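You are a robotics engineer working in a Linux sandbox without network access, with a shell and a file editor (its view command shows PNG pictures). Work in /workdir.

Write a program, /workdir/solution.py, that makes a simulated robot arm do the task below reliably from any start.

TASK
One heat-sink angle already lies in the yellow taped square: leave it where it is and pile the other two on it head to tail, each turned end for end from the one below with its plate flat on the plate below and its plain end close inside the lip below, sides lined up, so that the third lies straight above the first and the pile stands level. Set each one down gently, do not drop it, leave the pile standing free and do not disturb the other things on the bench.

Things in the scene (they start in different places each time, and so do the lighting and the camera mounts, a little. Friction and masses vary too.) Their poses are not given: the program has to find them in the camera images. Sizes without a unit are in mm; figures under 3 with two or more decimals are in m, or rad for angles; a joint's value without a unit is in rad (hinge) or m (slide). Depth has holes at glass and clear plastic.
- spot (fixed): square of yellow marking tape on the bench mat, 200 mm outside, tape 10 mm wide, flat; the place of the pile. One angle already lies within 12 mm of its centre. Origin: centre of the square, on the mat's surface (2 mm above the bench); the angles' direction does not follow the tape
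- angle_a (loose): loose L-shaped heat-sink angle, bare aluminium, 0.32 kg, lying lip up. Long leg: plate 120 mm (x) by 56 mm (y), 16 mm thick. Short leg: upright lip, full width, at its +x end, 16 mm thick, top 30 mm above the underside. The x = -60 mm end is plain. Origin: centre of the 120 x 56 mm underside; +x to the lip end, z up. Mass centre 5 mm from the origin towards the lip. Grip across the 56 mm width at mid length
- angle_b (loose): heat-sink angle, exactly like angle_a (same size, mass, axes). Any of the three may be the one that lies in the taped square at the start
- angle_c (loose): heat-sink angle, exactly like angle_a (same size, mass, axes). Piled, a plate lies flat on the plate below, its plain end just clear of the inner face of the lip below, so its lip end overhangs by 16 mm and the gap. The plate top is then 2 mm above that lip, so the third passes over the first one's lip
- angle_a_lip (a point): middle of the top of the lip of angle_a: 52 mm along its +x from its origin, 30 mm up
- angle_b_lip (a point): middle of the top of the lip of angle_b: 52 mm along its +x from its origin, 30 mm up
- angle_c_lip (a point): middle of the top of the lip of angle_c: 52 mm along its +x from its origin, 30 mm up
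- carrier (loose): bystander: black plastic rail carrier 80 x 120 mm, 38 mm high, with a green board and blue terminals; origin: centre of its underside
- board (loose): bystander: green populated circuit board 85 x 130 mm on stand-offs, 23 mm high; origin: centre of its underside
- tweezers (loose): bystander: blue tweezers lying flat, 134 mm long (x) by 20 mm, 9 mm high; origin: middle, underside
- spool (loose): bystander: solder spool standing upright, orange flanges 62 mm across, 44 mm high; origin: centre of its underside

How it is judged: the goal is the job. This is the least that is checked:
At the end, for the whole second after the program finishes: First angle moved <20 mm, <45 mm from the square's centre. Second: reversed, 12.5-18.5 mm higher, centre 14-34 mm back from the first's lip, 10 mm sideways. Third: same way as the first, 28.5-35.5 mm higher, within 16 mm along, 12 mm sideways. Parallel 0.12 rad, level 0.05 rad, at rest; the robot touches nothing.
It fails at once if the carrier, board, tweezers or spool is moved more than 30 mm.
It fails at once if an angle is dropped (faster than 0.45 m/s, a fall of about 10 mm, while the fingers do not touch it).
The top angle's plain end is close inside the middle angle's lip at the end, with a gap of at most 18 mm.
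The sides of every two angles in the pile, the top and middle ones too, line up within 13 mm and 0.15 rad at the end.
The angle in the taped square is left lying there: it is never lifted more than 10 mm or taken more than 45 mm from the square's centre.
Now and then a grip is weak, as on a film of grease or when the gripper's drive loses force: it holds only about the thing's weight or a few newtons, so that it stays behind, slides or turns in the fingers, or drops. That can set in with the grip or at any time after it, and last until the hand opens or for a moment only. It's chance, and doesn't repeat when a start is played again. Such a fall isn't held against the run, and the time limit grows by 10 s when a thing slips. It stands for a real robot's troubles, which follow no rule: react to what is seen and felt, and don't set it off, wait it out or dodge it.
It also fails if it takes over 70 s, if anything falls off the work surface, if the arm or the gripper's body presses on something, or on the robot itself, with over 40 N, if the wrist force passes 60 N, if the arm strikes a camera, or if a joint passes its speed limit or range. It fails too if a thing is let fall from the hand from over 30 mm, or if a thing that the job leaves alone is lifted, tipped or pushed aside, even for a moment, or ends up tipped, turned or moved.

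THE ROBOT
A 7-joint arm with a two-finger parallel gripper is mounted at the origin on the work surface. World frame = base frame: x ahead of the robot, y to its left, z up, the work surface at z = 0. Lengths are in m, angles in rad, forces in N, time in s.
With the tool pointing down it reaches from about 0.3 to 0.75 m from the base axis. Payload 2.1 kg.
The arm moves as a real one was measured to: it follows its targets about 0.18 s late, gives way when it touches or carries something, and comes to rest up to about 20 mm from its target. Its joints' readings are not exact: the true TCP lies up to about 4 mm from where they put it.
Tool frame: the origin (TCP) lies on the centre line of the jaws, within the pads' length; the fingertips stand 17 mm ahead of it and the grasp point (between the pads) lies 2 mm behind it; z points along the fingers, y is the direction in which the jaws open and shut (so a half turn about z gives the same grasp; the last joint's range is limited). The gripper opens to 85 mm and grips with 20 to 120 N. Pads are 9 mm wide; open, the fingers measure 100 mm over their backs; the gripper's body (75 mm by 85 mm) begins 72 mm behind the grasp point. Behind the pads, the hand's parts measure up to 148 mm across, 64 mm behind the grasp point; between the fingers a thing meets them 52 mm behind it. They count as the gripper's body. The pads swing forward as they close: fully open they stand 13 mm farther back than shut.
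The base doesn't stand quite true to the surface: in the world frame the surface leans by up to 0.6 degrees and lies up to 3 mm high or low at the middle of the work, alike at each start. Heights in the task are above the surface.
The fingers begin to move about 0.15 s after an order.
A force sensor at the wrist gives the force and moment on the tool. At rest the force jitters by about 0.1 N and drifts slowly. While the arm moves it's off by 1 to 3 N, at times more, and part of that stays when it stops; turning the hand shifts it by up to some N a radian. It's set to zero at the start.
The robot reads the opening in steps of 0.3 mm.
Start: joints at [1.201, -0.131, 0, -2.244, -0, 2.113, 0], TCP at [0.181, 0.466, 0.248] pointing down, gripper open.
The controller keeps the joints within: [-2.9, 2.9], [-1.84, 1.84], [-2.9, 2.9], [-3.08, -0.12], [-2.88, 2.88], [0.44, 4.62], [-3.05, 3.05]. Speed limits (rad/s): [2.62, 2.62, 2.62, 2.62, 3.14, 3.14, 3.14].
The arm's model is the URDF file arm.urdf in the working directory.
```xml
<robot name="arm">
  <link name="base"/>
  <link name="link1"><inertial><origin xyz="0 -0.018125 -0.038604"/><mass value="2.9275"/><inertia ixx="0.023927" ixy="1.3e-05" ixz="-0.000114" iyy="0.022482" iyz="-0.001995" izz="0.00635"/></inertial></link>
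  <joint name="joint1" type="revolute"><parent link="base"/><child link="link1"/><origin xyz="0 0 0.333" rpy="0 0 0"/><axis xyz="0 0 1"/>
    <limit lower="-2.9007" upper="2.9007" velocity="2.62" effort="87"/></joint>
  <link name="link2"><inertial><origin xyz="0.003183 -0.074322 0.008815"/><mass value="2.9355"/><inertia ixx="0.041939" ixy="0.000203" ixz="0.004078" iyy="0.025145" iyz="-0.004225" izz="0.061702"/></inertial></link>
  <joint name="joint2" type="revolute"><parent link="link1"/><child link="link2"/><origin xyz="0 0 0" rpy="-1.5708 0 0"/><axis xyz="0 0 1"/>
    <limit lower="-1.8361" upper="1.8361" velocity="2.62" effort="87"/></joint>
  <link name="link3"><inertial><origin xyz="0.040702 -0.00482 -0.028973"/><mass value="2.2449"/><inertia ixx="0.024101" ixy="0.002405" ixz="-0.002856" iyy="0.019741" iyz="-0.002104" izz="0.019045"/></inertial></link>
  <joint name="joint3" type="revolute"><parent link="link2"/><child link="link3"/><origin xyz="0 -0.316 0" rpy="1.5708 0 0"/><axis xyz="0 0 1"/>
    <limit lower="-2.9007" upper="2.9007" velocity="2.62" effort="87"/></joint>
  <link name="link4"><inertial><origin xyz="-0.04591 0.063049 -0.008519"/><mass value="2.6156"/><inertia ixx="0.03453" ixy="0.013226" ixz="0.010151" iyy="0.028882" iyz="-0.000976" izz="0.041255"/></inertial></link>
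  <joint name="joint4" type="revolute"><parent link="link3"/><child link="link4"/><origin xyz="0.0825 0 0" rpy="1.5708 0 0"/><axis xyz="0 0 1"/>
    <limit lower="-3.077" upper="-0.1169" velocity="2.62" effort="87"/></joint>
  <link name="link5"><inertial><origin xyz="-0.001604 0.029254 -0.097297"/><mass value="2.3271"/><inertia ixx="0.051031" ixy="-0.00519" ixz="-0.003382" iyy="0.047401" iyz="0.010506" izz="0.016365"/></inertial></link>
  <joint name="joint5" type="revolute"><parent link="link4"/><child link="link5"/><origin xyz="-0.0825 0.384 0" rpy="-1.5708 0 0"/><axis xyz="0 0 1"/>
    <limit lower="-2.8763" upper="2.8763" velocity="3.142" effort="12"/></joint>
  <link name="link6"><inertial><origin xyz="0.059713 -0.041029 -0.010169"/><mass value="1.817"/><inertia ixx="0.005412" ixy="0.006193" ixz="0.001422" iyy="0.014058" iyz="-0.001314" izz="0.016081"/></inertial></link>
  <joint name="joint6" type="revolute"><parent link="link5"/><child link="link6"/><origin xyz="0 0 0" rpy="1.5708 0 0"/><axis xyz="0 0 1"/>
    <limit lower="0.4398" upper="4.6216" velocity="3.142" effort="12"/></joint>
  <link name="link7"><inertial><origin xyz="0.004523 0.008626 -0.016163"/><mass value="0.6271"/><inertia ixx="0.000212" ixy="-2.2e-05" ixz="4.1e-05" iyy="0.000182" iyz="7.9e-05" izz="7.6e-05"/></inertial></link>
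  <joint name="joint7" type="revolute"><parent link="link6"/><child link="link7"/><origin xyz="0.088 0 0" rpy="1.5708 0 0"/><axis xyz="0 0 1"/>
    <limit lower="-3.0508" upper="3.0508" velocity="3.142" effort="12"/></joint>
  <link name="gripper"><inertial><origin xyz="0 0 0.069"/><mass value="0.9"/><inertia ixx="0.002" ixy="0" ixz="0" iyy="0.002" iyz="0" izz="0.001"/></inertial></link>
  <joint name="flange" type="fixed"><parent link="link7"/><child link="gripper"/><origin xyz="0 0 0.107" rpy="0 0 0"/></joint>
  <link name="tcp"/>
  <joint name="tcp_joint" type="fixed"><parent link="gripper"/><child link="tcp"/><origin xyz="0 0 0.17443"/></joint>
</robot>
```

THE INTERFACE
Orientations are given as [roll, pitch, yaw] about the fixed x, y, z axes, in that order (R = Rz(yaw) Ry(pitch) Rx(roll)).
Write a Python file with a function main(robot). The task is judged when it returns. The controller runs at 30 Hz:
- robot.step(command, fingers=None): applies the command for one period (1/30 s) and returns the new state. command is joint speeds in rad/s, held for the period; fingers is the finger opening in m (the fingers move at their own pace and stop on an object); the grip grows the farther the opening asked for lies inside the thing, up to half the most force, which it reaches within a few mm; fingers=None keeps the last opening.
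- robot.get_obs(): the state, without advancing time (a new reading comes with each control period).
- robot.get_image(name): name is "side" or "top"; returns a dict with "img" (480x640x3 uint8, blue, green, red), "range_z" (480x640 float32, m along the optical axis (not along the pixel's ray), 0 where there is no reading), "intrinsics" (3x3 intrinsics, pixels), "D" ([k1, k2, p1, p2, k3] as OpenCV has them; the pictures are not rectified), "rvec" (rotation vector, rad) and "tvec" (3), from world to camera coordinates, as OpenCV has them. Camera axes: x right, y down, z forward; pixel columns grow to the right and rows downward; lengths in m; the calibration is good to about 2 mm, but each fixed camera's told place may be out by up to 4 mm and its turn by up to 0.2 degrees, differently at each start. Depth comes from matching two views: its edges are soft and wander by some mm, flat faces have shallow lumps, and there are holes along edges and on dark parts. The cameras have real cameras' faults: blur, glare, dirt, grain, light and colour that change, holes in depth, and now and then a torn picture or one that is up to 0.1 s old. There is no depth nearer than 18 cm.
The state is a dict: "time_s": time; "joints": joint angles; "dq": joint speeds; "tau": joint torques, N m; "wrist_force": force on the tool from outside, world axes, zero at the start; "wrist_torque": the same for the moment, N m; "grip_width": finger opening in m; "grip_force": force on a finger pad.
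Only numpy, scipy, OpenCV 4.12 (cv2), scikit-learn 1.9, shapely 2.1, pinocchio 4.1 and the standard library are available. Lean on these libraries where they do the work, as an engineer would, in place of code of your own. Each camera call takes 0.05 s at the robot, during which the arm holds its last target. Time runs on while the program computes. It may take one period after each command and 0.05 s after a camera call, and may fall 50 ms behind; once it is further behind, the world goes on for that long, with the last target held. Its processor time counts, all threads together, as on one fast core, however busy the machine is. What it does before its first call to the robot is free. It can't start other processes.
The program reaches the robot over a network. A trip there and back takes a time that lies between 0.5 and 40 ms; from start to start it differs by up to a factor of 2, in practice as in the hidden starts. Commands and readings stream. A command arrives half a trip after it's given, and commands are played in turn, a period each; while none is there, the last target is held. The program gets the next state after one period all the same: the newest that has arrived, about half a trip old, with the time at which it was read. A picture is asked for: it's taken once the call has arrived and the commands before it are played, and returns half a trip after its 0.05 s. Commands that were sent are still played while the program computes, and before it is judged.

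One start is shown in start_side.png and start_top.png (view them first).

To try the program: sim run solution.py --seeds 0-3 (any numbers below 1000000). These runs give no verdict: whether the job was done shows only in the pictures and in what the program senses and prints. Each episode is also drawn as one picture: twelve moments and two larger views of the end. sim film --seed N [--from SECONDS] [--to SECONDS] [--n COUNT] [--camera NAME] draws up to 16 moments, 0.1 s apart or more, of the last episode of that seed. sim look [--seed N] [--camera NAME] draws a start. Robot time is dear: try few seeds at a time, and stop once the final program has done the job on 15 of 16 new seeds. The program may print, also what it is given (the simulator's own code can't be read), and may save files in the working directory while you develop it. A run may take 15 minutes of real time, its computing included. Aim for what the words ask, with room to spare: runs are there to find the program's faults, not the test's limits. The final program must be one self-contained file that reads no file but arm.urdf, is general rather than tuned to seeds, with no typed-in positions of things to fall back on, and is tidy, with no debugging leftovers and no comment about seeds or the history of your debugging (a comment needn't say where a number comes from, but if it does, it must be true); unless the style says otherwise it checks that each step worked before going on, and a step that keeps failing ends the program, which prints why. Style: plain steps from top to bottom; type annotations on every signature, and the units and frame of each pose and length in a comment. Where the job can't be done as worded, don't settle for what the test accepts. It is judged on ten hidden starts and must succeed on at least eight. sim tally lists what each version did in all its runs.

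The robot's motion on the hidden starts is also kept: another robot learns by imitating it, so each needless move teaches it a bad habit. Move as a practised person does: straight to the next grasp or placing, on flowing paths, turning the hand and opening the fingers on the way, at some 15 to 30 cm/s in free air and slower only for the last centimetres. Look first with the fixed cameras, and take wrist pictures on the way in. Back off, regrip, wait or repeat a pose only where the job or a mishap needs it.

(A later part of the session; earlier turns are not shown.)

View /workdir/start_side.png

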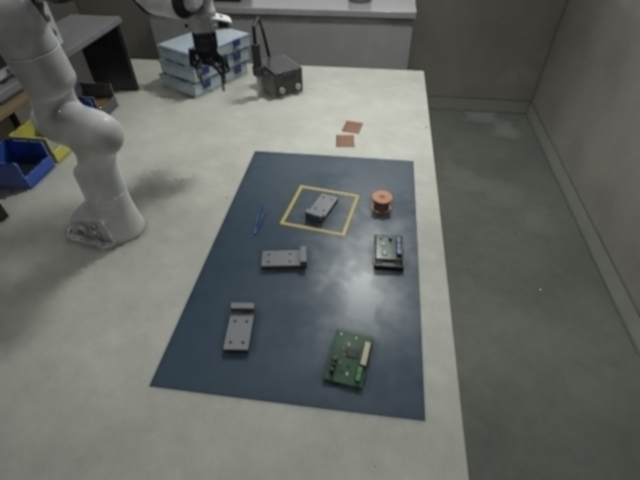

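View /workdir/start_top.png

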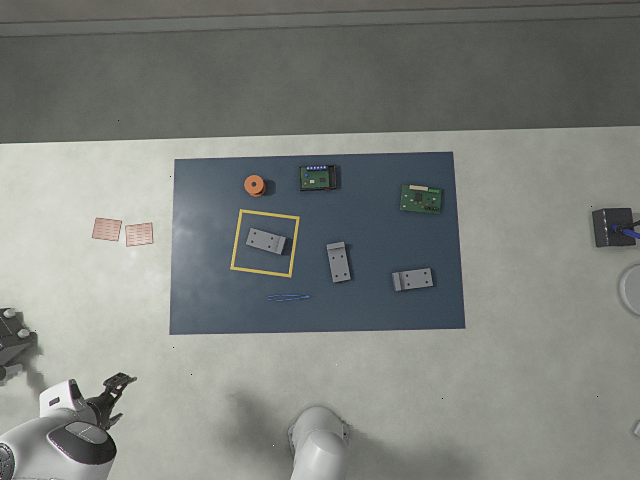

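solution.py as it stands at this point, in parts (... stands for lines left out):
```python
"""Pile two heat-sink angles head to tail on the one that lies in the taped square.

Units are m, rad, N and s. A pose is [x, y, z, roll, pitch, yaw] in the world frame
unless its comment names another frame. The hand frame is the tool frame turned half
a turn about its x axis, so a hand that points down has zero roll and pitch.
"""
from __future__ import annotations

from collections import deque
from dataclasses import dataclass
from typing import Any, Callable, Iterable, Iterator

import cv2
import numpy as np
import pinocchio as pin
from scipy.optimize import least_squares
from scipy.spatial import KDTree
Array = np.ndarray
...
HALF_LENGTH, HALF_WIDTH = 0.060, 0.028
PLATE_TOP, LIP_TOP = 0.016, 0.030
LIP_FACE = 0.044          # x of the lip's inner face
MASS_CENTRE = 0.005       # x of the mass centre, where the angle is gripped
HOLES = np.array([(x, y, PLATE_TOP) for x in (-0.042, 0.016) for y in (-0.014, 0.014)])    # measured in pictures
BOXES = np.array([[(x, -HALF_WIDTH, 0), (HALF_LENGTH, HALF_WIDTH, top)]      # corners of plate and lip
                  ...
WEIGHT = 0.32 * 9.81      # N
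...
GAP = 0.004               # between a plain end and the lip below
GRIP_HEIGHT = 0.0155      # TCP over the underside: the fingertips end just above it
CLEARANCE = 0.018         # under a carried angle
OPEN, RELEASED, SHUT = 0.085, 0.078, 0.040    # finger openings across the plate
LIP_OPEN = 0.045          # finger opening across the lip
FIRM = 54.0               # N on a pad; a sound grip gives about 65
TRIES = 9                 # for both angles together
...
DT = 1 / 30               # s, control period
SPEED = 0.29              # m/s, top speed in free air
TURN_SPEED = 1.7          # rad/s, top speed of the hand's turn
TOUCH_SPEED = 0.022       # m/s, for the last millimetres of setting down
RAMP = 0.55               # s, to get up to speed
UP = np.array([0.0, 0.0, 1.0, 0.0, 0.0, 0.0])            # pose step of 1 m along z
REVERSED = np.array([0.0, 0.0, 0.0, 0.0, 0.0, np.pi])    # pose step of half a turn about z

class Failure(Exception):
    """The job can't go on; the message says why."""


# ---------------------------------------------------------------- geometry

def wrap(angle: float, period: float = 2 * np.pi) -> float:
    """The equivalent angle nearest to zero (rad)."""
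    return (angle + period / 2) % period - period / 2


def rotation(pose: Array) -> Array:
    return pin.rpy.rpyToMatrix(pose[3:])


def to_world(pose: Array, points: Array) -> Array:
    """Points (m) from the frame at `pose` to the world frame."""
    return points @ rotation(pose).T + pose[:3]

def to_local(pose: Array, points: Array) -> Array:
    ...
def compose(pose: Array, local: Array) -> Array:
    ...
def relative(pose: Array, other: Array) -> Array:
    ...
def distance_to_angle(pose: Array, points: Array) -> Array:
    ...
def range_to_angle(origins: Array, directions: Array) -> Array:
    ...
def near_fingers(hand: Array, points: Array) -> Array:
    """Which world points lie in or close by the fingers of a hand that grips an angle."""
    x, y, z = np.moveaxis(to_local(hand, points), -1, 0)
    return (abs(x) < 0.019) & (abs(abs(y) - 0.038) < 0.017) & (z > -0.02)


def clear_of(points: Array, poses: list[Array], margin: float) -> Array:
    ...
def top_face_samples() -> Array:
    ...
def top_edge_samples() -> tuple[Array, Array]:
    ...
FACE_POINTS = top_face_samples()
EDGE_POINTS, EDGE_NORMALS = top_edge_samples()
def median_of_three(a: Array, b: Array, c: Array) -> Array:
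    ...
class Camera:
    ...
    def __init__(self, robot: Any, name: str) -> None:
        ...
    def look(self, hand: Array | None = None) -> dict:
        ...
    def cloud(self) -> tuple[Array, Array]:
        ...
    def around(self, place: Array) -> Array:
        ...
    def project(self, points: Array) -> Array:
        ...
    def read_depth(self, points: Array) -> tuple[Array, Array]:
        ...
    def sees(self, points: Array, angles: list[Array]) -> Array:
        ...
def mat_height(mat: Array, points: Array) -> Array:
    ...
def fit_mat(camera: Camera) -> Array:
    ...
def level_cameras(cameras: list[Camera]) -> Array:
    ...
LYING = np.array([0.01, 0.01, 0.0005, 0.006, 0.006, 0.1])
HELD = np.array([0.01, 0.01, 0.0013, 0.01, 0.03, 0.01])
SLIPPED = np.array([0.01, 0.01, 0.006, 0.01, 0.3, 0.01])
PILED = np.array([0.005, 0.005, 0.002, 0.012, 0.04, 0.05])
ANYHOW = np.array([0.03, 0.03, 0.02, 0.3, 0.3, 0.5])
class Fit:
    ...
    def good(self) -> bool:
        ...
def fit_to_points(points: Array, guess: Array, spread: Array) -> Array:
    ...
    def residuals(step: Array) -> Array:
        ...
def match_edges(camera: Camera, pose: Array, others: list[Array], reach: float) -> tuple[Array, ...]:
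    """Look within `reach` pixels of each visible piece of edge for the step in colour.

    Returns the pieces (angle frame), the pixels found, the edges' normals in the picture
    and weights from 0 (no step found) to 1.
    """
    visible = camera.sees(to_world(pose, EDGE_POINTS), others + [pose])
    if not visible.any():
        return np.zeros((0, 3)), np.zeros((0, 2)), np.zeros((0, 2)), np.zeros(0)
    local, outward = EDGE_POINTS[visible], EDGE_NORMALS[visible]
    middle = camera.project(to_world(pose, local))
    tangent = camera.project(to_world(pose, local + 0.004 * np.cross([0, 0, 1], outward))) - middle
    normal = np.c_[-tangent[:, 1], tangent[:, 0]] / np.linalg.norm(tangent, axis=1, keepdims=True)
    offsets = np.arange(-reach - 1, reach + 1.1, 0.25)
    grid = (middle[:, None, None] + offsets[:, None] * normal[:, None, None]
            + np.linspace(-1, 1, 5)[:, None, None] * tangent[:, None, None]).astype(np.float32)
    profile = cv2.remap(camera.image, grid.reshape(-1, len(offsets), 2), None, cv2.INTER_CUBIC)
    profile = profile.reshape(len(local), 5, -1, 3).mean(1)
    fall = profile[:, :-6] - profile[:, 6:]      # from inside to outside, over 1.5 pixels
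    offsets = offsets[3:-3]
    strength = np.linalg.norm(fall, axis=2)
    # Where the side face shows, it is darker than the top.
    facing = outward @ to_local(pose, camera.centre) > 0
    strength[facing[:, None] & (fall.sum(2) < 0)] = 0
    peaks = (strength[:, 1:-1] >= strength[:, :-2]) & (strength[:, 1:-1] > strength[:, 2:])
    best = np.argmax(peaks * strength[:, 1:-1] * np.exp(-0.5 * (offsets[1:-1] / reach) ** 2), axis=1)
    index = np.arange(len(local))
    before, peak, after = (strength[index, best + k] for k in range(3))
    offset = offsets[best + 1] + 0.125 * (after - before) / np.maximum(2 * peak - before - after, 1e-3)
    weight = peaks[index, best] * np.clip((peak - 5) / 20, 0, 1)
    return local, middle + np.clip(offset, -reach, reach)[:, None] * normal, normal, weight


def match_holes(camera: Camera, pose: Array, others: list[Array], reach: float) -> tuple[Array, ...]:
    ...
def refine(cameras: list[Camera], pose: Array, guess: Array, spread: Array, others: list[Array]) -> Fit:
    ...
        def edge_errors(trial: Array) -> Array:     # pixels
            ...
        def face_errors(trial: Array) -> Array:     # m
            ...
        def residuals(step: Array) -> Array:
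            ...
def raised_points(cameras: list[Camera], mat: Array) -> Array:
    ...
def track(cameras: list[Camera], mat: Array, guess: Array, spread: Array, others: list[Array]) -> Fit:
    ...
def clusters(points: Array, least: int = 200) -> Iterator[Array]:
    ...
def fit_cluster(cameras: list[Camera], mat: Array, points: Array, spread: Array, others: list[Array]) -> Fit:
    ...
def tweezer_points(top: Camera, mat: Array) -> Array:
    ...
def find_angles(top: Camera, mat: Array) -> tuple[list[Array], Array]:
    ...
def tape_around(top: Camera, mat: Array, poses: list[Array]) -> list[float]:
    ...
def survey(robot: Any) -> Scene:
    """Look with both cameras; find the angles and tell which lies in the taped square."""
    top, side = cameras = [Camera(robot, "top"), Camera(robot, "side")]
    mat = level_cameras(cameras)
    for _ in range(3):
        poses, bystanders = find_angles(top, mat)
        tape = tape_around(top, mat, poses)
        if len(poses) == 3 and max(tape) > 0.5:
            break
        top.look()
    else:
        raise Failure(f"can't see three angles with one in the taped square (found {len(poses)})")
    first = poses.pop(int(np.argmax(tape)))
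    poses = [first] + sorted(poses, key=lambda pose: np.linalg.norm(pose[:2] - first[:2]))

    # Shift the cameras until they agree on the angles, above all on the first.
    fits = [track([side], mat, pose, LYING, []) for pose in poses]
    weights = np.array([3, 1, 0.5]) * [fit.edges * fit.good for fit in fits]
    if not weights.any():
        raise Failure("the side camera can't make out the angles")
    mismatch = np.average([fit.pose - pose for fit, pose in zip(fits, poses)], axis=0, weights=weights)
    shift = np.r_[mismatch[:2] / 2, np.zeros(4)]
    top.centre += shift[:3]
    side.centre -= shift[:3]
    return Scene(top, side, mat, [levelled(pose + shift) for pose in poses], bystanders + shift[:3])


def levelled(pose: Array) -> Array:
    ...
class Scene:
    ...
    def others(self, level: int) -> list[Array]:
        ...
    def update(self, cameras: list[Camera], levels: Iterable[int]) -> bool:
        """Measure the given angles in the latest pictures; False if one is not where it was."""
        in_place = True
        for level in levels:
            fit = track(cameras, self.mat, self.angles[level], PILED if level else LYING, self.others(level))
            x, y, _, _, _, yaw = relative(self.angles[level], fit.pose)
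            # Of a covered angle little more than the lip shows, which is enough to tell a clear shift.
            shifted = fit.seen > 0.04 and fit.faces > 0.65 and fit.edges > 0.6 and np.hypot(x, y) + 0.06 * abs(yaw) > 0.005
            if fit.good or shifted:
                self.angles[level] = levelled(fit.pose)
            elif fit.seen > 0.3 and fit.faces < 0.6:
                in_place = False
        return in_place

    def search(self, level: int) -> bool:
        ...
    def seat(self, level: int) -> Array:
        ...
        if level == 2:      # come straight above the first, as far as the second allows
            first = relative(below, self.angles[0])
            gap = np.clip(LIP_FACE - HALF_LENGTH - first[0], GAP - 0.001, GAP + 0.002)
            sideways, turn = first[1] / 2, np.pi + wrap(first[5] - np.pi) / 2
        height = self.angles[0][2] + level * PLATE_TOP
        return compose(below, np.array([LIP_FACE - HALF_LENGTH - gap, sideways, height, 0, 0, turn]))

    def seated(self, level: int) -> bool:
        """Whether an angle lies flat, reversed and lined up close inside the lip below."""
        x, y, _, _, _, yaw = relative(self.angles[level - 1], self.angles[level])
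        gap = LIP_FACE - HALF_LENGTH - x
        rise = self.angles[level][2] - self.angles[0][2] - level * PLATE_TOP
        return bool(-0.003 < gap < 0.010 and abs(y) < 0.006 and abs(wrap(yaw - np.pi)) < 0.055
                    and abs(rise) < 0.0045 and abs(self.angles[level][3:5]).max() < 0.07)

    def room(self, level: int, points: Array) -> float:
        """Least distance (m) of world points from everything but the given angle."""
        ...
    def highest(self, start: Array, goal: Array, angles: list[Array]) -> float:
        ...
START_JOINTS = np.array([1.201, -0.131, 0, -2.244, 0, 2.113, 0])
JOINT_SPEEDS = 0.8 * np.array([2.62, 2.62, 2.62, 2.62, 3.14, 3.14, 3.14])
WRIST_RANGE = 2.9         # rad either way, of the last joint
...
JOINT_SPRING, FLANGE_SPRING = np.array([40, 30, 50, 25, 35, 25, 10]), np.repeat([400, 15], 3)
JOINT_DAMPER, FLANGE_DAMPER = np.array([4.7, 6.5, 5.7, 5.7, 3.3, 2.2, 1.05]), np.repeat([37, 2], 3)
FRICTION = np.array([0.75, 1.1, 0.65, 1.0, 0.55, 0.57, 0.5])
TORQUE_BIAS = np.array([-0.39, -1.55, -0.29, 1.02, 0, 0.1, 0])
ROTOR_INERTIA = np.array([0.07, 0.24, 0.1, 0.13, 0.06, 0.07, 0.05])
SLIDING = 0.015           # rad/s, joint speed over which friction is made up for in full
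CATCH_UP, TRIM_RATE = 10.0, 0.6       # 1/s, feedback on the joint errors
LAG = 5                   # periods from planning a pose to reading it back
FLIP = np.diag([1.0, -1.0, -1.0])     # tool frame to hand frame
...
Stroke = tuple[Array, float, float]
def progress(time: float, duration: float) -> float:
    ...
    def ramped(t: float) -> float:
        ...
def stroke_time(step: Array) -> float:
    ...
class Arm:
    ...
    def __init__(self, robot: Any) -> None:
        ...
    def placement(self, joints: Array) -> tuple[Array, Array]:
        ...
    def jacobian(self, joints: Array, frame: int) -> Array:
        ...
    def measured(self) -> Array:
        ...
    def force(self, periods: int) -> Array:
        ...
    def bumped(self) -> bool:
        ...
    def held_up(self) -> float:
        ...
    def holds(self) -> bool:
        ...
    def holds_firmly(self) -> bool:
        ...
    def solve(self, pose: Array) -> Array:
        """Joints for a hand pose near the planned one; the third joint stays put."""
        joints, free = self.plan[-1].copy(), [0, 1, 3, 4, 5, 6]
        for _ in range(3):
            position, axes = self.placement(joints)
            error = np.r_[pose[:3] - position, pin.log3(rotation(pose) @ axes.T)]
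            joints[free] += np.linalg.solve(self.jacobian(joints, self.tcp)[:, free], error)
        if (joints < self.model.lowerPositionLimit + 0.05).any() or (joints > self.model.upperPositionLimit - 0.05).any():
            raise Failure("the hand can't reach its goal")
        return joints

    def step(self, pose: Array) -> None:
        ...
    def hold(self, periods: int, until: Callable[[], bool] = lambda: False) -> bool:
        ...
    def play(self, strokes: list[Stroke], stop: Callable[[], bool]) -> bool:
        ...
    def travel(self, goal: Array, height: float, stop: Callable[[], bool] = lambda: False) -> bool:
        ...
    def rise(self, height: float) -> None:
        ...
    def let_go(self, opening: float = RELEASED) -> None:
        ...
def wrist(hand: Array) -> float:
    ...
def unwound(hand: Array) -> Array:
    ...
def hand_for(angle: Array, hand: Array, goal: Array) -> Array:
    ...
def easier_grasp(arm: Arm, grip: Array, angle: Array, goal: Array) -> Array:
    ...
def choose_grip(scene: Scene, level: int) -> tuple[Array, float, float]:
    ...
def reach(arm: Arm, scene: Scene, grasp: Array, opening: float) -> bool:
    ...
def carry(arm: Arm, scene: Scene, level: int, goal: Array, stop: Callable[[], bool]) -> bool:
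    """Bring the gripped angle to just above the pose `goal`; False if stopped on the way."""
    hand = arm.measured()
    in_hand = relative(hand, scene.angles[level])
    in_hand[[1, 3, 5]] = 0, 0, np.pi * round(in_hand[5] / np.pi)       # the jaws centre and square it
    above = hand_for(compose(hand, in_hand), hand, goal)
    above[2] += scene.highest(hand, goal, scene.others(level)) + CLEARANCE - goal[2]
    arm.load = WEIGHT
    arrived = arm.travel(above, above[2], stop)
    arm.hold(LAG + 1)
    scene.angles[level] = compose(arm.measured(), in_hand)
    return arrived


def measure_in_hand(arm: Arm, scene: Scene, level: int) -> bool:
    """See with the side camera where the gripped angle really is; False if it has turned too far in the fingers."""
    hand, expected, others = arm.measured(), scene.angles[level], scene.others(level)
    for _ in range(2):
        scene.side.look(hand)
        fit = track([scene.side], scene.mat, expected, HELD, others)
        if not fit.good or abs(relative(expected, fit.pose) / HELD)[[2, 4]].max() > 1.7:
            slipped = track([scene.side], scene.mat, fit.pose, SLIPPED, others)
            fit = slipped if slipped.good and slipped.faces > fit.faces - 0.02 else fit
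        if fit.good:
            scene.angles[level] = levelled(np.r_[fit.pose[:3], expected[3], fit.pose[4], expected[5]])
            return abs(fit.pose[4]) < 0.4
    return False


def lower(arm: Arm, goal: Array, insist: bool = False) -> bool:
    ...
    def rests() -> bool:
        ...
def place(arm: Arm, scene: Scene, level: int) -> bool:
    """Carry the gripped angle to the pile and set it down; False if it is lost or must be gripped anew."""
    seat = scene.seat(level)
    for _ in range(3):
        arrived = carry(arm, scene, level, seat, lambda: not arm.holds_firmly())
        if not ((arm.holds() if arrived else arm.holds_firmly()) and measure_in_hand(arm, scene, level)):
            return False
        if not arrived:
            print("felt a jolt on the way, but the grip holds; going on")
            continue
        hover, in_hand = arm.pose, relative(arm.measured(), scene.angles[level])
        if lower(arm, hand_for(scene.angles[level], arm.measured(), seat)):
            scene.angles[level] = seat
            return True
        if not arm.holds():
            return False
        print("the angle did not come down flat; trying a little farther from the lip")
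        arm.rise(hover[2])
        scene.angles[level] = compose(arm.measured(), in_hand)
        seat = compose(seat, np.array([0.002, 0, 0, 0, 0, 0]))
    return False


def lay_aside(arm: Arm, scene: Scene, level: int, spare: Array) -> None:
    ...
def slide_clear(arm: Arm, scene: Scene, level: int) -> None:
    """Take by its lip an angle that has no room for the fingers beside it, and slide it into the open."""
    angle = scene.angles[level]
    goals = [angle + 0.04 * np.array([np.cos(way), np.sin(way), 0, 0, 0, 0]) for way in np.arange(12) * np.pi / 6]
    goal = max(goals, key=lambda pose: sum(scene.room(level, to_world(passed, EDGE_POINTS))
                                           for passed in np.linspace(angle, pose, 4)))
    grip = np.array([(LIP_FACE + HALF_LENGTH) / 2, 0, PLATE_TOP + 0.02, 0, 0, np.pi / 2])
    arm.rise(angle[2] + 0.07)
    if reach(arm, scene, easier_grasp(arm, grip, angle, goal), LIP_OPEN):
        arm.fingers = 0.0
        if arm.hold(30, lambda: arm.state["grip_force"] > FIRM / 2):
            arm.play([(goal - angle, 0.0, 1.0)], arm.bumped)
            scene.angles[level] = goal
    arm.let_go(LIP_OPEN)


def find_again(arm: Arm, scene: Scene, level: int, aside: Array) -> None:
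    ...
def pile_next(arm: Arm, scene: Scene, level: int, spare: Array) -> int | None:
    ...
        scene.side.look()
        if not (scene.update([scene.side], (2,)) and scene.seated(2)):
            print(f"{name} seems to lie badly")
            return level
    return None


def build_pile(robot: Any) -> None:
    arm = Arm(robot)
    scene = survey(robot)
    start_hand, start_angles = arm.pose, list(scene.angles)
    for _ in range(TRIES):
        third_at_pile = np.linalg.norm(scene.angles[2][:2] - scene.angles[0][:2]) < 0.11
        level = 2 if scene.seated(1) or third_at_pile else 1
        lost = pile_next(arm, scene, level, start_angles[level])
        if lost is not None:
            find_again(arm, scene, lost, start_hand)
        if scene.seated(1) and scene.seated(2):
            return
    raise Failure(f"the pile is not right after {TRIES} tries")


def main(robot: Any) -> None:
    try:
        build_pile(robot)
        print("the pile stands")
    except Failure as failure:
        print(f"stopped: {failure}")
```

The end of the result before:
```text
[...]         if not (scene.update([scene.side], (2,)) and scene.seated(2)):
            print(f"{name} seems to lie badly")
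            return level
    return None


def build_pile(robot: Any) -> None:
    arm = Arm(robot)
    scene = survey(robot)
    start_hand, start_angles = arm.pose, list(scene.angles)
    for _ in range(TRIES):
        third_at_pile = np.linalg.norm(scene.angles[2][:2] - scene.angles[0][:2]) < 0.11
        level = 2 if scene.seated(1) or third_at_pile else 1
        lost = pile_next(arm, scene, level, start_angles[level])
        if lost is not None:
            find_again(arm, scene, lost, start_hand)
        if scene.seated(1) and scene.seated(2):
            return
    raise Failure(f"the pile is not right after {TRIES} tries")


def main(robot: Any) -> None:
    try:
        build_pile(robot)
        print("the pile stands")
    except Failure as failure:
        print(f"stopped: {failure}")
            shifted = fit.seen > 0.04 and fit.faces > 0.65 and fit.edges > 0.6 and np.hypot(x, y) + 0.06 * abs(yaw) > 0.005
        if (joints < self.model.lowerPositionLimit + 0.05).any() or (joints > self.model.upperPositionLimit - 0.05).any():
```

```bash
cd /workdir; python - <<'E'
s=open('solution.py').read()
def rep(a,b):
    global s
    assert s.count(a)==1,(s.count(a),a)
    s=s.replace(a,b)
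rep('''def wrap(angle: float, period: float = 2 * np.pi) -> float:''','''def wrap(angle: float) -> float:''')
rep("(angle + period / 2) % period - period / 2","(angle + np.pi) % (2 * np.pi) - np.pi")
rep('''def rotation(pose: Array) -> Array:
''','''def rotation(pose: Array) -> Array:
    """Rotation matrix from the frame at `pose` to the frame that the pose is given in."""
''')
rep('''            shifted = fit.seen > 0.04 and fit.faces > 0.65 and fit.edges > 0.6 and np.hypot(x, y) + 0.06 * abs(yaw) > 0.005
''','''            shifted = (fit.seen > 0.04 and fit.faces > 0.65 and fit.edges > 0.6
                       and np.hypot(x, y) + HALF_LENGTH * abs(yaw) > 0.005)
''')
rep("fit.seen > 0.3 and fit.faces < 0.6:","fit.seen > 0.3 and fit.faces < 0.75:")
rep('''        if (joints < self.model.lowerPositionLimit + 0.05).any() or (joints > self.model.upperPositionLimit - 0.05).any():
''','''        if np.minimum(joints - self.model.lowerPositionLimit, self.model.upperPositionLimit - joints).min() < 0.05:
''')
rep('''    for _ in range(2):
        scene.side.look(hand)''','''    for last_look in (False, True):
        scene.side.look(hand)''')
rep('''        if fit.good:
            scene.angles[level] = levelled(np.r_''','''        if fit.good or (last_look and fit.faces > 0.78):       # in poor light, depth alone has to do
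            scene.angles[level] = levelled(np.r_''')
rep("max(tape) > 0.5","max(tape) > 0.4")
rep('''    def seated(self, level: int) -> bool:
        """Whether an angle lies flat, reversed and lined up close inside the lip below."""
        x, y, _, _, _, yaw = relative(self.angles[level - 1], self.angles[level])
        gap = LIP_FACE - HALF_LENGTH - x
''','''    def gap(self, level: int) -> float:
        """Distance (m) from an angle's plain end to the lip below."""
        return LIP_FACE - HALF_LENGTH - relative(self.angles[level - 1], self.angles[level])[0]

    def seated(self, level: int) -> bool:
        """Whether an angle lies flat, reversed and lined up close inside the lip below."""
        _, y, _, _, _, yaw = relative(self.angles[level - 1], self.angles[level])     # frame of the angle below
''')
rep("-0.003 < gap < 0.010","-0.003 < self.gap(level) < 0.010")
rep('''        if scene.seated(1) and scene.seated(2):
            return
''','''        if scene.seated(1) and scene.seated(2):
            print(f"the pile stands, with gaps of {1000 * scene.gap(1):.1f} and {1000 * scene.gap(2):.1f} mm")
            return
''')
rep('''        build_pile(robot)
        print("the pile stands")
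''','''        build_pile(robot)
''')
rep('''def build_pile(robot: Any) -> None:
''','''def build_pile(robot: Any) -> None:
    """Look at the bench, then pile the nearer loose angle (level 1) and the farther one (level 2)."""
''')
rep('''Units are m, rad, N and s. A pose is [x, y, z, roll, pitch, yaw] in the world frame
unless its comment names another frame. The hand frame is the tool frame turned half
a turn about its x axis, so a hand that points down has zero roll and pitch.
''','''The top camera finds the angles. Each is gripped across its plate and carried over the
pile, where the side camera measures it in the hand; that takes out the errors of the
cameras' mounts and the arm's readings. It is then lowered until it is felt to rest.
build_pile and pile_next, at the end of the file, hold the steps in order.

Units are m, rad, N and s throughout. A pose is [x, y, z, roll, pitch, yaw]; poses and
points are in the world frame unless a comment names another. The hand frame is the tool
frame turned half a turn about its x axis, so a hand that points down has no roll or pitch.
''')
rep("hover, in_hand = arm.pose, relative(arm.measured(), scene.angles[level])","hover, in_hand = arm.pose, relative(arm.measured(), scene.angles[level])     # world; hand frame")
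rep("    in_hand = relative(hand, scene.angles[level])\n","    in_hand = relative(hand, scene.angles[level])                      # the angle's pose, hand frame\n")
rep("PLATE_TOP + 0.02, 0, 0, np.pi / 2])","PLATE_TOP + 0.02, 0, 0, np.pi / 2])     # angle frame")
rep('''        x, y, z = np.moveaxis''','''        x, y, z = np.moveaxis''') if 0 else None
rep("fall = profile[:, :-6] - profile[:, 6:]      # from inside to outside, over 1.5 pixels","fall = profile[:, :-6] - profile[:, 6:]      # of each colour, outwards over 1.5 pixels")
open('solution.py','w').write(s)
E
sed -n 325,700p solution.py; awk 'length>120' solution.py
```

```bash
cd /workdir; cat > sv_tail.py <<'E'

def main(robot):
    s=survey(robot);a=Arm(robot)
    f=[track([s.side],s.mat,p,LYING,[]) for p in s.angles];g=[track([s.top],s.mat,p,LYING,[]) for p in s.angles]
    print('SV',np.round(tape_around(s.top,s.mat,s.angles),2),'top',[round(float(x.edges),2) for x in g],'side',[round(float(x.edges),2) for x in f],'d',np.round((f[0].pose-s.angles[0])[:3]*1e3,1),'grip',[(float(c[0][0]),c[1],round(c[2],3)) for c in(choose_grip(s,1),choose_grip(s,2))],'z %.1f'%(mat_height(s.mat,np.array([.53,0]))*1e3),'%.2f'%np.linalg.norm((s.angles[2]-s.angles[0])[:2]))
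E
cat solution.py sv_tail.py > sv.py; sim run sv.py --seeds 200-229 | grep -v -e peaks -e printed -e ': ran' -e drawn
```

```text
            found[i] += grid.reshape(-1, 2)[best]
            weight[i] = 3 * np.clip((hollow.flat[best] - 0.7) / 1.5, 0, 1)
    rows = np.flatnonzero(weight).repeat(2)
    return HOLES[rows], found[rows], np.tile(np.eye(2), (len(rows) // 2, 1)), weight[rows]


def refine(cameras: list[Camera], pose: Array, guess: Array, spread: Array, others: list[Array]) -> Fit:
    """Refine a rough `pose`: edges in the colour pictures give place and direction, depth on
    the top faces gives height and tilt. It is held to `guess` within `spread`."""
    for reach in (2.5, 1.5, 1.25):
        edges = [(camera, *match(camera, pose, others, reach))
                 for camera in cameras for match in (match_edges, match_holes)]
        edges = [edge for edge in edges if len(edge[1])]
        samples = to_world(pose, FACE_POINTS)
        visible = np.array([camera.sees(samples, others + [pose]) for camera in cameras])
        measured = np.array([camera.read_depth(samples)[0] for camera in cameras])
        valid = visible & np.isfinite(measured[..., 0])
        points, heights = measured[valid], np.broadcast_to(FACE_POINTS[:, 2], valid.shape)[valid]

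        def edge_errors(trial: Array) -> Array:     # pixels
            return np.concatenate([np.zeros(0)] + [
                ((camera.project(to_world(trial, local)) - found) * normal).sum(1)
                for camera, local, found, normal, _ in edges])

        def face_errors(trial: Array) -> Array:     # m
            return to_local(trial, points)[:, 2] - heights

        weights = np.concatenate([np.zeros(0)] + [edge[4] for edge in edges])
        edge_gain = np.sqrt(weights / (1 + (edge_errors(pose) / (0.5 * reach)) ** 2)) / 0.5
        face_gain = 1 / np.sqrt(1 + (face_errors(pose) / 0.005) ** 2) / 0.007

        def residuals(step: Array) -> Array:
            trial = guess + step * spread
            return np.r_[edge_gain * edge_errors(trial), face_gain * face_errors(trial), step]

        pose = guess + spread * least_squares(residuals, (pose - guess) / spread, max_nfev=3).x
    found = (weights > 0.1) & (abs(edge_errors(pose)) < 0.8)
    agree = abs(face_errors(pose)) < 0.005
    too_low = face_errors(pose)[heights == LIP_TOP] < -0.009
    return Fit(pose, seen=visible.any(0).mean(),
               faces=(agree.sum() + 4) / (len(agree) + 5),      # passes if glare leaves no depth
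               edges=found.sum() / max(len(found), 1), lip_up=too_low.sum() <= len(too_low) / 2)


def raised_points(cameras: list[Camera], mat: Array) -> Array:
    """World points (m) of what stands on the mat."""
    points = np.vstack([camera.cloud()[0] for camera in cameras])
    return points[points[:, 2] - mat_height(mat, points) > 0.008]


def track(cameras: list[Camera], mat: Array, guess: Array, spread: Array, others: list[Array]) -> Fit:
    """Measure an angle that is within about two centimetres of `guess`."""
    # Try shifts (m, angle frame) and keep the one that would give the depth that is seen.
    steps = np.linspace(-0.018, 0.018, 13)
    shifts = np.array([(x, y, 0) for x in steps for y in steps[2:-2]])
    cost = (shifts ** 2).sum(1) * 50
    clouds = [camera.around(to_world(guess, np.array([0, 0, PLATE_TOP]))) for camera in cameras]
    for camera, points in zip(cameras, clouds):
        points = points[::3]
        unexplained = abs(np.array([points[:, 2] - mat_height(mat, points)]
                                   + [distance_to_angle(other, points) for other in others])).min(0)
        eye = to_local(guess, camera.centre)
        rays = to_local(guess, points) - eye
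        ranges = np.linalg.norm(rays, axis=1)
        beyond = ranges - range_to_angle(eye - shifts, rays / ranges[:, None])
        cost += np.minimum(np.where(beyond < 0, np.minimum(-beyond, unexplained), beyond), 0.01).sum(1)
    rough = np.r_[to_world(guess, shifts[np.argmin(cost)]), guess[3:]]
    return refine(cameras, rough, guess, spread, others)


def clusters(points: Array, least: int = 200) -> Iterator[Array]:
    """Groups of at least `least` world points (m) that hang together as seen from above."""
    if len(points):
        cells = ((points[:, :2] - points[:, :2].min(0)) / 0.005).astype(int)
        grid = np.zeros(cells.max(0) + 1, np.uint8)
        grid[tuple(cells.T)] = 1
        count, labels = cv2.connectedComponents(grid)
        labels = labels[tuple(cells.T)]
        for label in np.flatnonzero(np.bincount(labels, minlength=count) >= least):
            yield points[labels == label]


def fit_cluster(cameras: list[Camera], mat: Array, points: Array, spread: Array, others: list[Array]) -> Fit:
    """The angle pose that best explains a group of world points (m)."""
    centre = points.mean(0)
    axis = np.linalg.eigh(np.cov(points[:, :2].T))[1][:, 1]
    height = 0.0 if spread is LYING else max(centre[2] - PLATE_TOP - mat_height(mat, centre), 0)
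    trials = []
    for dx, dy in (axis, -axis):
        guess = np.r_[centre[:2], mat_height(mat, centre) + height, 0, 0, np.arctan2(dy, dx)]
        rough = fit_to_points(points, guess, spread)
        trials.append((np.minimum(abs(distance_to_angle(rough, points)), 0.008).mean(), rough, guess))
    _, rough, guess = min(trials, key=lambda trial: trial[0])
    return refine(cameras, rough, guess, spread, others)


def tweezer_points(top: Camera, mat: Array) -> Array:
    """World points (m) on the tweezers, which are too thin for depth but much bluer than the mat."""
    points, colours = top.cloud()
    blue = colours[:, 0] - colours[:, 2]
    points = points[blue > np.percentile(blue, 90) + 22]
    return np.c_[points[:, :2], mat_height(mat, points) + 0.009]


def find_angles(top: Camera, mat: Array) -> tuple[list[Array], Array]:
    """Poses of the three angles as they lie at the start, and world points (m) on all other things."""
    points = raised_points([top], mat)
    fits = []
    for group in clusters(points):
        width, length = np.sqrt(12 * np.linalg.eigvalsh(np.cov(group[:, :2].T)))
        height = np.median(group[:, 2] - mat_height(mat, group))
        if 0.10 < length < 0.145 and 0.045 < width < 0.072 and abs(height - PLATE_TOP) < 0.004:
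            fits.append(fit_cluster([top], mat, group, LYING, []))
    poses = [fit.pose for fit in sorted(fits, key=lambda fit: -fit.edges * fit.faces) if fit.good][:3]
    return poses, np.vstack([np.zeros((0, 3)), *clusters(tweezer_points(top, mat), 10),
                             *clusters(clear_of(points, poses, 0.012))])


def tape_around(top: Camera, mat: Array, poses: list[Array]) -> list[float]:
    """For each angle, the share of directions in which yellow tape lies as far off as the square's sides."""
    points, colours = top.cloud()
    yellow = (colours[:, 1:].min(1) - colours[:, 0]) / (colours.max(1) + 10)
    flat = abs(points[:, 2] - mat_height(mat, points)) < 0.008
    shares = []
    for pose in poses:
        offset = points[:, :2] - pose[:2]
        ring = flat & (abs(np.hypot(*offset.T) - 0.115) < 0.04)
        tape = offset[ring & (yellow > np.median(yellow[ring]) + 0.2)]
        counts = np.histogram(np.arctan2(tape[:, 1], tape[:, 0]), 16, (-np.pi, np.pi))[0]
        shares.append(float((counts > 10).mean()))
    return shares


def survey(robot: Any) -> Scene:
    """Look with both cameras; find the angles and tell which lies in the taped square."""
    top, side = cameras = [Camera(robot, "top"), Camera(robot, "side")]
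    mat = level_cameras(cameras)
    for _ in range(3):
        poses, bystanders = find_angles(top, mat)
        tape = tape_around(top, mat, poses)
        if len(poses) == 3 and max(tape) > 0.4:
            break
        top.look()
    else:
        raise Failure(f"can't see three angles with one in the taped square (found {len(poses)})")
    first = poses.pop(int(np.argmax(tape)))
    poses = [first] + sorted(poses, key=lambda pose: np.linalg.norm(pose[:2] - first[:2]))

    # Shift the cameras until they agree on the angles, above all on the first.
    fits = [track([side], mat, pose, LYING, []) for pose in poses]
    weights = np.array([3, 1, 0.5]) * [fit.edges * fit.good for fit in fits]
    if not weights.any():
        raise Failure("the side camera can't make out the angles")
    mismatch = np.average([fit.pose - pose for fit, pose in zip(fits, poses)], axis=0, weights=weights)
    shift = np.r_[mismatch[:2] / 2, np.zeros(4)]
    top.centre += shift[:3]
    side.centre -= shift[:3]
    return Scene(top, side, mat, [levelled(pose + shift) for pose in poses], bystanders + shift[:3])


def levelled(pose: Array) -> Array:
    """The pose without roll or pitch where they are too small to be told from noise."""
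    return np.r_[pose[:3], np.where(abs(pose[3:5]) > 0.05, pose[3:5], 0), pose[5]]


@dataclass
class Scene:
    top: Camera
    side: Camera
    mat: Array              # plane, see mat_height
    angles: list[Array]     # poses as last known, in the order of the pile from the bottom
    bystanders: Array       # world points (m)

    def others(self, level: int) -> list[Array]:
        return self.angles[:level] + self.angles[level + 1:]

    def update(self, cameras: list[Camera], levels: Iterable[int]) -> bool:
        """Measure the given angles in the latest pictures; False if one is not where it was."""
        in_place = True
        for level in levels:
            fit = track(cameras, self.mat, self.angles[level], PILED if level else LYING, self.others(level))
            x, y, _, _, _, yaw = relative(self.angles[level], fit.pose)
            # Of a covered angle little more than the lip shows, which is enough to tell a clear shift.
            shifted = (fit.seen > 0.04 and fit.faces > 0.65 and fit.edges > 0.6
                       and np.hypot(x, y) + HALF_LENGTH * abs(yaw) > 0.005)
            if fit.good or shifted:
                self.angles[level] = levelled(fit.pose)
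            elif fit.seen > 0.3 and fit.faces < 0.75:
                in_place = False
        return in_place

    def search(self, level: int) -> bool:
        """Find an angle anew, wherever and however it lies, and measure the others again."""
        cameras = [self.top, self.side]
        for camera in cameras:
            camera.look()
        points = clear_of(raised_points(cameras, self.mat), self.others(level), 0.008)
        points = points[points[:, 2] - mat_height(self.mat, points) < 0.085]
        points = points[np.linalg.norm(points[:, :2] - self.angles[level][:2], axis=1) < 0.25]
        points = points[KDTree(self.bystanders[:, :2]).query(points[:, :2], distance_upper_bound=0.01)[0] > 0.01]
        fits = [fit_cluster(cameras, self.mat, group, ANYHOW, self.others(level)) for group in clusters(points)]
        fits = [fit for fit in fits if fit.good and fit.lip_up and fit.seen > 0.6]
        if not fits:
            return False
        self.angles[level] = levelled(max(fits, key=lambda fit: fit.faces * fit.edges).pose)
        self.update(cameras, [other for other in (2, 1, 0) if other != level])
        return True

    def seat(self, level: int) -> Array:
        """The pose at which an angle belongs on the one below."""
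        below = self.angles[level - 1] * [1, 1, 0, 0, 0, 1]
        gap, sideways, turn = GAP, 0.0, np.pi
        if level == 2:      # come straight above the first, as far as the second allows
            first = relative(below, self.angles[0])
            gap = np.clip(LIP_FACE - HALF_LENGTH - first[0], GAP - 0.001, GAP + 0.002)
            sideways, turn = first[1] / 2, np.pi + wrap(first[5] - np.pi) / 2
        height = self.angles[0][2] + level * PLATE_TOP
        return compose(below, np.array([LIP_FACE - HALF_LENGTH - gap, sideways, height, 0, 0, turn]))

    def gap(self, level: int) -> float:
        """Distance (m) from an angle's plain end to the lip below."""
        return LIP_FACE - HALF_LENGTH - relative(self.angles[level - 1], self.angles[level])[0]

    def seated(self, level: int) -> bool:
        """Whether an angle lies flat, reversed and lined up close inside the lip below."""
        _, y, _, _, _, yaw = relative(self.angles[level - 1], self.angles[level])     # frame of the angle below
        rise = self.angles[level][2] - self.angles[0][2] - level * PLATE_TOP
        return bool(-0.003 < self.gap(level) < 0.010 and abs(y) < 0.006 and abs(wrap(yaw - np.pi)) < 0.055
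                    and abs(rise) < 0.0045 and abs(self.angles[level][3:5]).max() < 0.07)

    def room(self, level: int, points: Array) -> float:
        """Least distance (m) of world points from everything but the given angle."""
        return float(min(KDTree(self.bystanders[:, :2]).query(points[:, :2])[0].min(),
                         *(distance_to_angle(other, points).min() for other in self.others(level))))

    def highest(self, start: Array, goal: Array, angles: list[Array]) -> float:
        """World z (m) of the highest thing near the way between two poses."""
        points = np.vstack([self.bystanders] + [to_world(pose, EDGE_POINTS) for pose in angles])
        near = KDTree(np.linspace(start[:2], goal[:2], 30)).query(points[:, :2])[0] < 0.085
        return float(points[near, 2].max(initial=mat_height(self.mat, start)))


# ---------------------------------------------------------------- the arm

START_JOINTS = np.array([1.201, -0.131, 0, -2.244, 0, 2.113, 0])
JOINT_SPEEDS = 0.8 * np.array([2.62, 2.62, 2.62, 2.62, 3.14, 3.14, 3.14])
WRIST_RANGE = 2.9         # rad either way, of the last joint
# The arm acts as springs and dampers at the joints and at the flange, pulling towards its
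# target against friction. The values are fitted to logged moves (N, m, rad, s).
JOINT_SPRING, FLANGE_SPRING = np.array([40, 30, 50, 25, 35, 25, 10]), np.repeat([400, 15], 3)
JOINT_DAMPER, FLANGE_DAMPER = np.array([4.7, 6.5, 5.7, 5.7, 3.3, 2.2, 1.05]), np.repeat([37, 2], 3)
FRICTION = np.array([0.75, 1.1, 0.65, 1.0, 0.55, 0.57, 0.5])
TORQUE_BIAS = np.array([-0.39, -1.55, -0.29, 1.02, 0, 0.1, 0])
ROTOR_INERTIA = np.array([0.07, 0.24, 0.1, 0.13, 0.06, 0.07, 0.05])
SLIDING = 0.015           # rad/s, joint speed over which friction is made up for in full
CATCH_UP, TRIM_RATE = 10.0, 0.6       # 1/s, feedback on the joint errors
LAG = 5                   # periods from planning a pose to reading it back
FLIP = np.diag([1.0, -1.0, -1.0])     # tool frame to hand frame

# A stroke is a pose step, its start time (s) and its duration (s). Strokes overlap and add up.
Stroke = tuple[Array, float, float]


def progress(time: float, duration: float) -> float:
    """Share of a stroke done after `time`: smooth ramps, with steady speed between them."""
    ramp = min(RAMP, duration / 2)

    def ramped(t: float) -> float:
        return t - ramp / 2 if t > ramp else max(t / 2 - ramp / (2 * np.pi) * np.sin(np.pi * t / ramp), 0) * (t > 0)

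    return (ramped(time) - ramped(time - duration + ramp)) / (duration - ramp)


def stroke_time(step: Array) -> float:
    """Duration (s) of a stroke at the usual pace."""
    steady = max(np.linalg.norm(step[:3]) / SPEED, abs(step[3:]).max() / TURN_SPEED)
    return steady + RAMP if steady > RAMP else max(2 * np.sqrt(RAMP * steady), 0.2)


class Arm:
    """Makes the hand follow planned poses closely, in spite of the arm's softness and friction."""

    def __init__(self, robot: Any) -> None:
        self.robot = robot
        self.model = pin.buildModelFromUrdf("arm.urdf")
        self.data = self.model.createData()
        self.tcp, self.flange = self.model.getFrameId("tcp"), self.model.getFrameId("gripper")
        self.state = robot.get_obs()
        self.target = START_JOINTS.copy()                   # the controller's joint target
        self.plan = deque([np.array(self.state["joints"])] * LAG, LAG)      # latest planned joints
        self.forces = deque([np.zeros(3)] * 15, 15)         # latest wrist forces, world axes
        self.pose = self.measured()                         # planned hand pose; its yaw is not wrapped
        self.trim = np.zeros(7)                             # N m, integrated from the joint errors
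        self.load = 0.0                                     # N, weight in the hand
        self.fingers = OPEN

    def placement(self, joints: Array) -> tuple[Array, Array]:
        """World position (m) and rotation of the hand frame."""
        pin.framesForwardKinematics(self.model, self.data, joints)
        frame = self.data.oMf[self.tcp]
        return frame.translation.copy(), frame.rotation @ FLIP

    def jacobian(self, joints: Array, frame: int) -> Array:
        return pin.computeFrameJacobian(self.model, self.data, joints, frame, pin.LOCAL_WORLD_ALIGNED)

    def measured(self) -> Array:
        """The hand's pose by the joint readings."""
        position, axes = self.placement(np.array(self.state["joints"]))
        return np.r_[position, pin.rpy.matrixToRpy(axes)]

    def force(self, periods: int) -> Array:
        """Wrist force (N, world axes), averaged over the last periods."""
        return np.mean(list(self.forces)[-periods:], axis=0)

    def bumped(self) -> bool:
        """Whether the wrist force has jumped; its zero drifts too much to go by its size."""
        forces = np.array(self.forces)
        return bool(np.linalg.norm(np.median(forces[-3:], axis=0) - np.median(forces, axis=0)) > 12)

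    def held_up(self) -> float:
        """How far (m) the hand is above where it should be by now."""
        return self.measured()[2] - self.placement(self.plan[1])[0][2]

    def holds(self) -> bool:
        """Whether there is an angle between the fingers."""
        return abs(self.state["grip_width"] - 2 * HALF_WIDTH) < 0.008

    def holds_firmly(self) -> bool:
        return self.holds() and self.state["grip_force"] > FIRM

    def solve(self, pose: Array) -> Array:
        """Joints for a hand pose near the planned one; the third joint stays put."""
        joints, free = self.plan[-1].copy(), [0, 1, 3, 4, 5, 6]
        for _ in range(3):
            position, axes = self.placement(joints)
            error = np.r_[pose[:3] - position, pin.log3(rotation(pose) @ axes.T)]
            joints[free] += np.linalg.solve(self.jacobian(joints, self.tcp)[:, free], error)
        if np.minimum(joints - self.model.lowerPositionLimit, self.model.upperPositionLimit - joints).min() < 0.05:
            raise Failure("the hand can't reach its goal")
        return joints

    def step(self, pose: Array) -> None:
        """One period: lead the target so far that the springs give the torque that the plan needs."""
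        error = self.plan[1] - self.state["joints"]
        self.plan.append(self.solve(pose))
        self.pose = pose
        before, joints, after = list(self.plan)[-3:]
        speed, acceleration = (after - before) / (2 * DT), (after - 2 * joints + before) / DT ** 2
        jacobian = self.jacobian(joints, self.flange)
        spring = np.diag(JOINT_SPRING) + jacobian.T * FLANGE_SPRING @ jacobian
        damper = np.diag(JOINT_DAMPER) + jacobian.T * FLANGE_DAMPER @ jacobian
        self.trim = np.clip(self.trim + TRIM_RATE * DT * spring @ error, -FRICTION / 2, FRICTION / 2)
        torque = (pin.rnea(self.model, self.data, joints, speed, acceleration)
                  - pin.computeGeneralizedGravity(self.model, self.data, joints)
                  + ROTOR_INERTIA * acceleration + damper @ speed + self.load * jacobian[2]
                  + FRICTION * np.tanh((speed + CATCH_UP * error) / SLIDING) + TORQUE_BIAS + self.trim)
        command = np.clip((joints + np.linalg.solve(spring, torque) - self.target) / DT, -JOINT_SPEEDS, JOINT_SPEEDS)
        self.target += command * DT
        self.state = self.robot.step(command, self.fingers)
        self.forces.append(np.array(self.state["wrist_force"]))

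    def hold(self, periods: int, until: Callable[[], bool] = lambda: False) -> bool:
        """Keep the planned pose for some periods or `until` something holds; say whether it does."""
        for _ in range(periods):
            if until():
                break
            self.step(self.pose)
        return until()

    def play(self, strokes: list[Stroke], stop: Callable[[], bool]) -> bool:
        """Run the strokes from the planned pose; True if done, False if braked because of `stop`."""
        origin, end = self.pose, max(start + duration for _, start, duration in strokes)
        time, pace, brake = 0.0, 1.0, 0.0
        while time < end and pace > 0:
            time += pace * DT
            pose = origin + sum(step * progress(time - start, duration) for step, start, duration in strokes)
```

```text
    SV [1. 0. 0.] top [1.0, 1.0, 1.0] side [0.82, 1.0, 1.0] d [ 0.2 -0.6  0.3] grip [(0.005, 0.085, 0.011), (0.005, 0.085, 0.011)] z 2.8 0.48
    SV [1.   0.25 0.  ] top [1.0, 1.0, 0.98] side [0.98, 0.98, 0.98] d [-0.   0.2  0.2] grip [(0.005, 0.085, 0.011), (0.005, 0.085, 0.011)] z 2.1 0.53
    SV [1.   0.25 0.  ] top [1.0, 1.0, 0.96] side [0.91, 0.98, 1.0] d [ 0.4 -0.3 -0. ] grip [(0.005, 0.085, 0.011), (0.005, 0.085, 0.011)] z 1.6 0.48
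    SV [1.   0.25 0.  ] top [1.0, 1.0, 0.89] side [0.84, 1.0, 1.0] d [ 0.8 -0.6  0.5] grip [(0.005, 0.085, 0.011), (0.005, 0.085, 0.011)] z 3.6 0.45
    SV [1. 0. 0.] top [1.0, 1.0, 1.0] side [0.87, 1.0, 1.0] d [ 0.4 -0.1  0.3] grip [(0.005, 0.085, 0.011), (0.005, 0.085, 0.011)] z -1.2 0.53
    SV [1.   0.31 0.  ] top [1.0, 1.0, 0.98] side [0.93, 1.0, 1.0] d [ 0.2 -0.6 -0. ] grip [(0.005, 0.085, 0.011), (0.005, 0.085, 0.011)] z 3.4 0.43
    SV [1.   0.25 0.  ] top [1.0, 1.0, 0.93] side [0.91, 0.93, 1.0] d [ 0.6 -0.5 -0.2] grip [(0.005, 0.085, 0.011), (0.005, 0.085, 0.011)] z -1.4 0.49
    SV [1.   0.19 0.  ] top [1.0, 1.0, 1.0] side [0.96, 1.0, 0.93] d [ 0.  -0.1  0.3] grip [(0.005, 0.085, 0.011), (0.005, 0.085, 0.011)] z 0.6 0.48
    SV [1. 0. 0.] top [1.0, 1.0, 1.0] side [1.0, 0.89, 1.0] d [-0.1  0.2 -0.2] grip [(0.005, 0.085, 0.011), (0.005, 0.085, 0.011)] z 3.3 0.54
    SV [1. 0. 0.] top [1.0, 1.0, 1.0] side [0.76, 1.0, 1.0] d [ 0.1 -0.1 -0.2] grip [(0.005, 0.085, 0.011), (0.005, 0.085, 0.011)] z 3.6 0.51
    SV [1. 0. 0.] top [1.0, 1.0, 0.93] side [0.93, 0.93, 0.98] d [-0.3  0.1 -0.5] grip [(0.005, 0.085, 0.011), (0.005, 0.085, 0.011)] z 3.7 0.47
    SV [1.   0.19 0.06] top [1.0, 1.0, 1.0] side [0.95, 1.0, 1.0] d [ 0.2 -0.1 -0.6] grip [(0.005, 0.085, 0.011), (0.005, 0.085, 0.011)] z 2.0 0.47
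    SV [1.   0.25 0.  ] top [1.0, 1.0, 1.0] side [1.0, 1.0, 0.96] d [-0.1  0.5 -0.4] grip [(0.005, 0.085, 0.011), (0.005, 0.085, 0.011)] z 0.2 0.45
    SV [1. 0. 0.] top [1.0, 1.0, 0.96] side [0.89, 1.0, 1.0] d [ 0.5  0.8 -0.1] grip [(0.005, 0.085, 0.011), (0.005, 0.085, 0.011)] z 0.3 0.52
    SV [1.   0.19 0.  ] top [1.0, 1.0, 1.0] side [0.95, 0.98, 1.0] d [-0.   0.1  0.2] grip [(0.005, 0.085, 0.011), (0.005, 0.085, 0.011)] z 2.8 0.47
    SV [1.   0.19 0.  ] top [1.0, 1.0, 1.0] side [1.0, 0.98, 0.93] d [-0.3  0.3 -0.2] grip [(0.005, 0.085, 0.011), (0.005, 0.085, 0.011)] z 1.8 0.44
    SV [1. 0. 0.] top [1.0, 1.0, 1.0] side [0.98, 1.0, 1.0] d [ 0.5 -0.4  0. ] grip [(0.005, 0.085, 0.011), (0.005, 0.085, 0.011)] z 1.7 0.50
    SV [1. 0. 0.] top [1.0, 1.0, 1.0] side [1.0, 1.0, 1.0] d [-0.   0.1  0.2] grip [(0.005, 0.085, 0.011), (0.005, 0.085, 0.011)] z -0.5 0.49
    SV [1. 0. 0.] top [1.0, 1.0, 0.91] side [0.93, 0.91, 1.0] d [ 0.3  0.2 -0.4] grip [(0.005, 0.085, 0.011), (0.005, 0.085, 0.011)] z 7.6 0.47
    SV [1.   0.06 0.  ] top [1.0, 1.0, 1.0] side [1.0, 1.0, 0.96] d [ 0.3  0.5 -0.4] grip [(0.005, 0.085, 0.011), (0.005, 0.085, 0.011)] z -1.4 0.44
    SV [1.   0.19 0.  ] top [1.0, 1.0, 1.0] side [1.0, 1.0, 1.0] d [ 0.2  0.2 -0.1] grip [(0.005, 0.085, 0.011), (0.005, 0.085, 0.011)] z 1.5 0.47
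    SV [1.   0.25 0.  ] top [1.0, 1.0, 0.98] side [0.86, 0.91, 0.84] d [-0.2 -0.1  0.3] grip [(0.005, 0.085, 0.011), (0.005, 0.085, 0.011)] z -1.0 0.49
    SV [1. 0. 0.] top [1.0, 1.0, 1.0] side [0.84, 1.0, 1.0] d [ 0.5  0.3 -0.2] grip [(0.005, 0.085, 0.011), (0.005, 0.085, 0.011)] z -2.9 0.52
    SV [1.   0.19 0.12] top [1.0, 1.0, 1.0] side [0.89, 0.89, 1.0] d [-0.2 -0.9  0. ] grip [(0.005, 0.085, 0.011), (0.005, 0.085, 0.011)] z 2.1 0.47
    SV [1.   0.06 0.  ] top [1.0, 1.0, 0.98] side [0.98, 1.0, 0.98] d [ 0.1 -0.1 -0.2] grip [(0.005, 0.085, 0.011), (0.005, 0.085, 0.011)] z -1.7 0.47
    SV [1.   0.25 0.  ] top [1.0, 1.0, 0.98] side [0.91, 1.0, 1.0] d [-0.3  0.1 -0.4] grip [(0.005, 0.085, 0.011), (0.005, 0.085, 0.011)] z 0.2 0.49
    SV [1. 0. 0.] top [1.0, 1.0, 0.91] side [1.0, 0.96, 1.0] d [ 0.2 -0.7  0.1] grip [(0.005, 0.085, 0.011), (0.005, 0.085, 0.011)] z 1.7 0.52
    SV [1. 0. 0.] top [1.0, 1.0, 1.0] side [0.86, 1.0, 1.0] d [-0.1 -0.9  0.3] grip [(0.005, 0.085, 0.011), (0.005, 0.085, 0.011)] z -2.8 0.49
    SV [1.   0.19 0.  ] top [1.0, 1.0, 1.0] side [0.93, 0.98, 1.0] d [-0.5 -0.8  0.2] grip [(0.005, 0.085, 0.011), (0.005, 0.085, 0.011)] z 0.6 0.51
    SV [1. 0. 0.] top [1.0, 1.0, 0.89] side [0.91, 1.0, 1.0] d [-0.  -1.   0.4] grip [(0.005, 0.085, 0.011), (0.005, 0.085, 0.011)] z 1.2 0.49
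30 run
```

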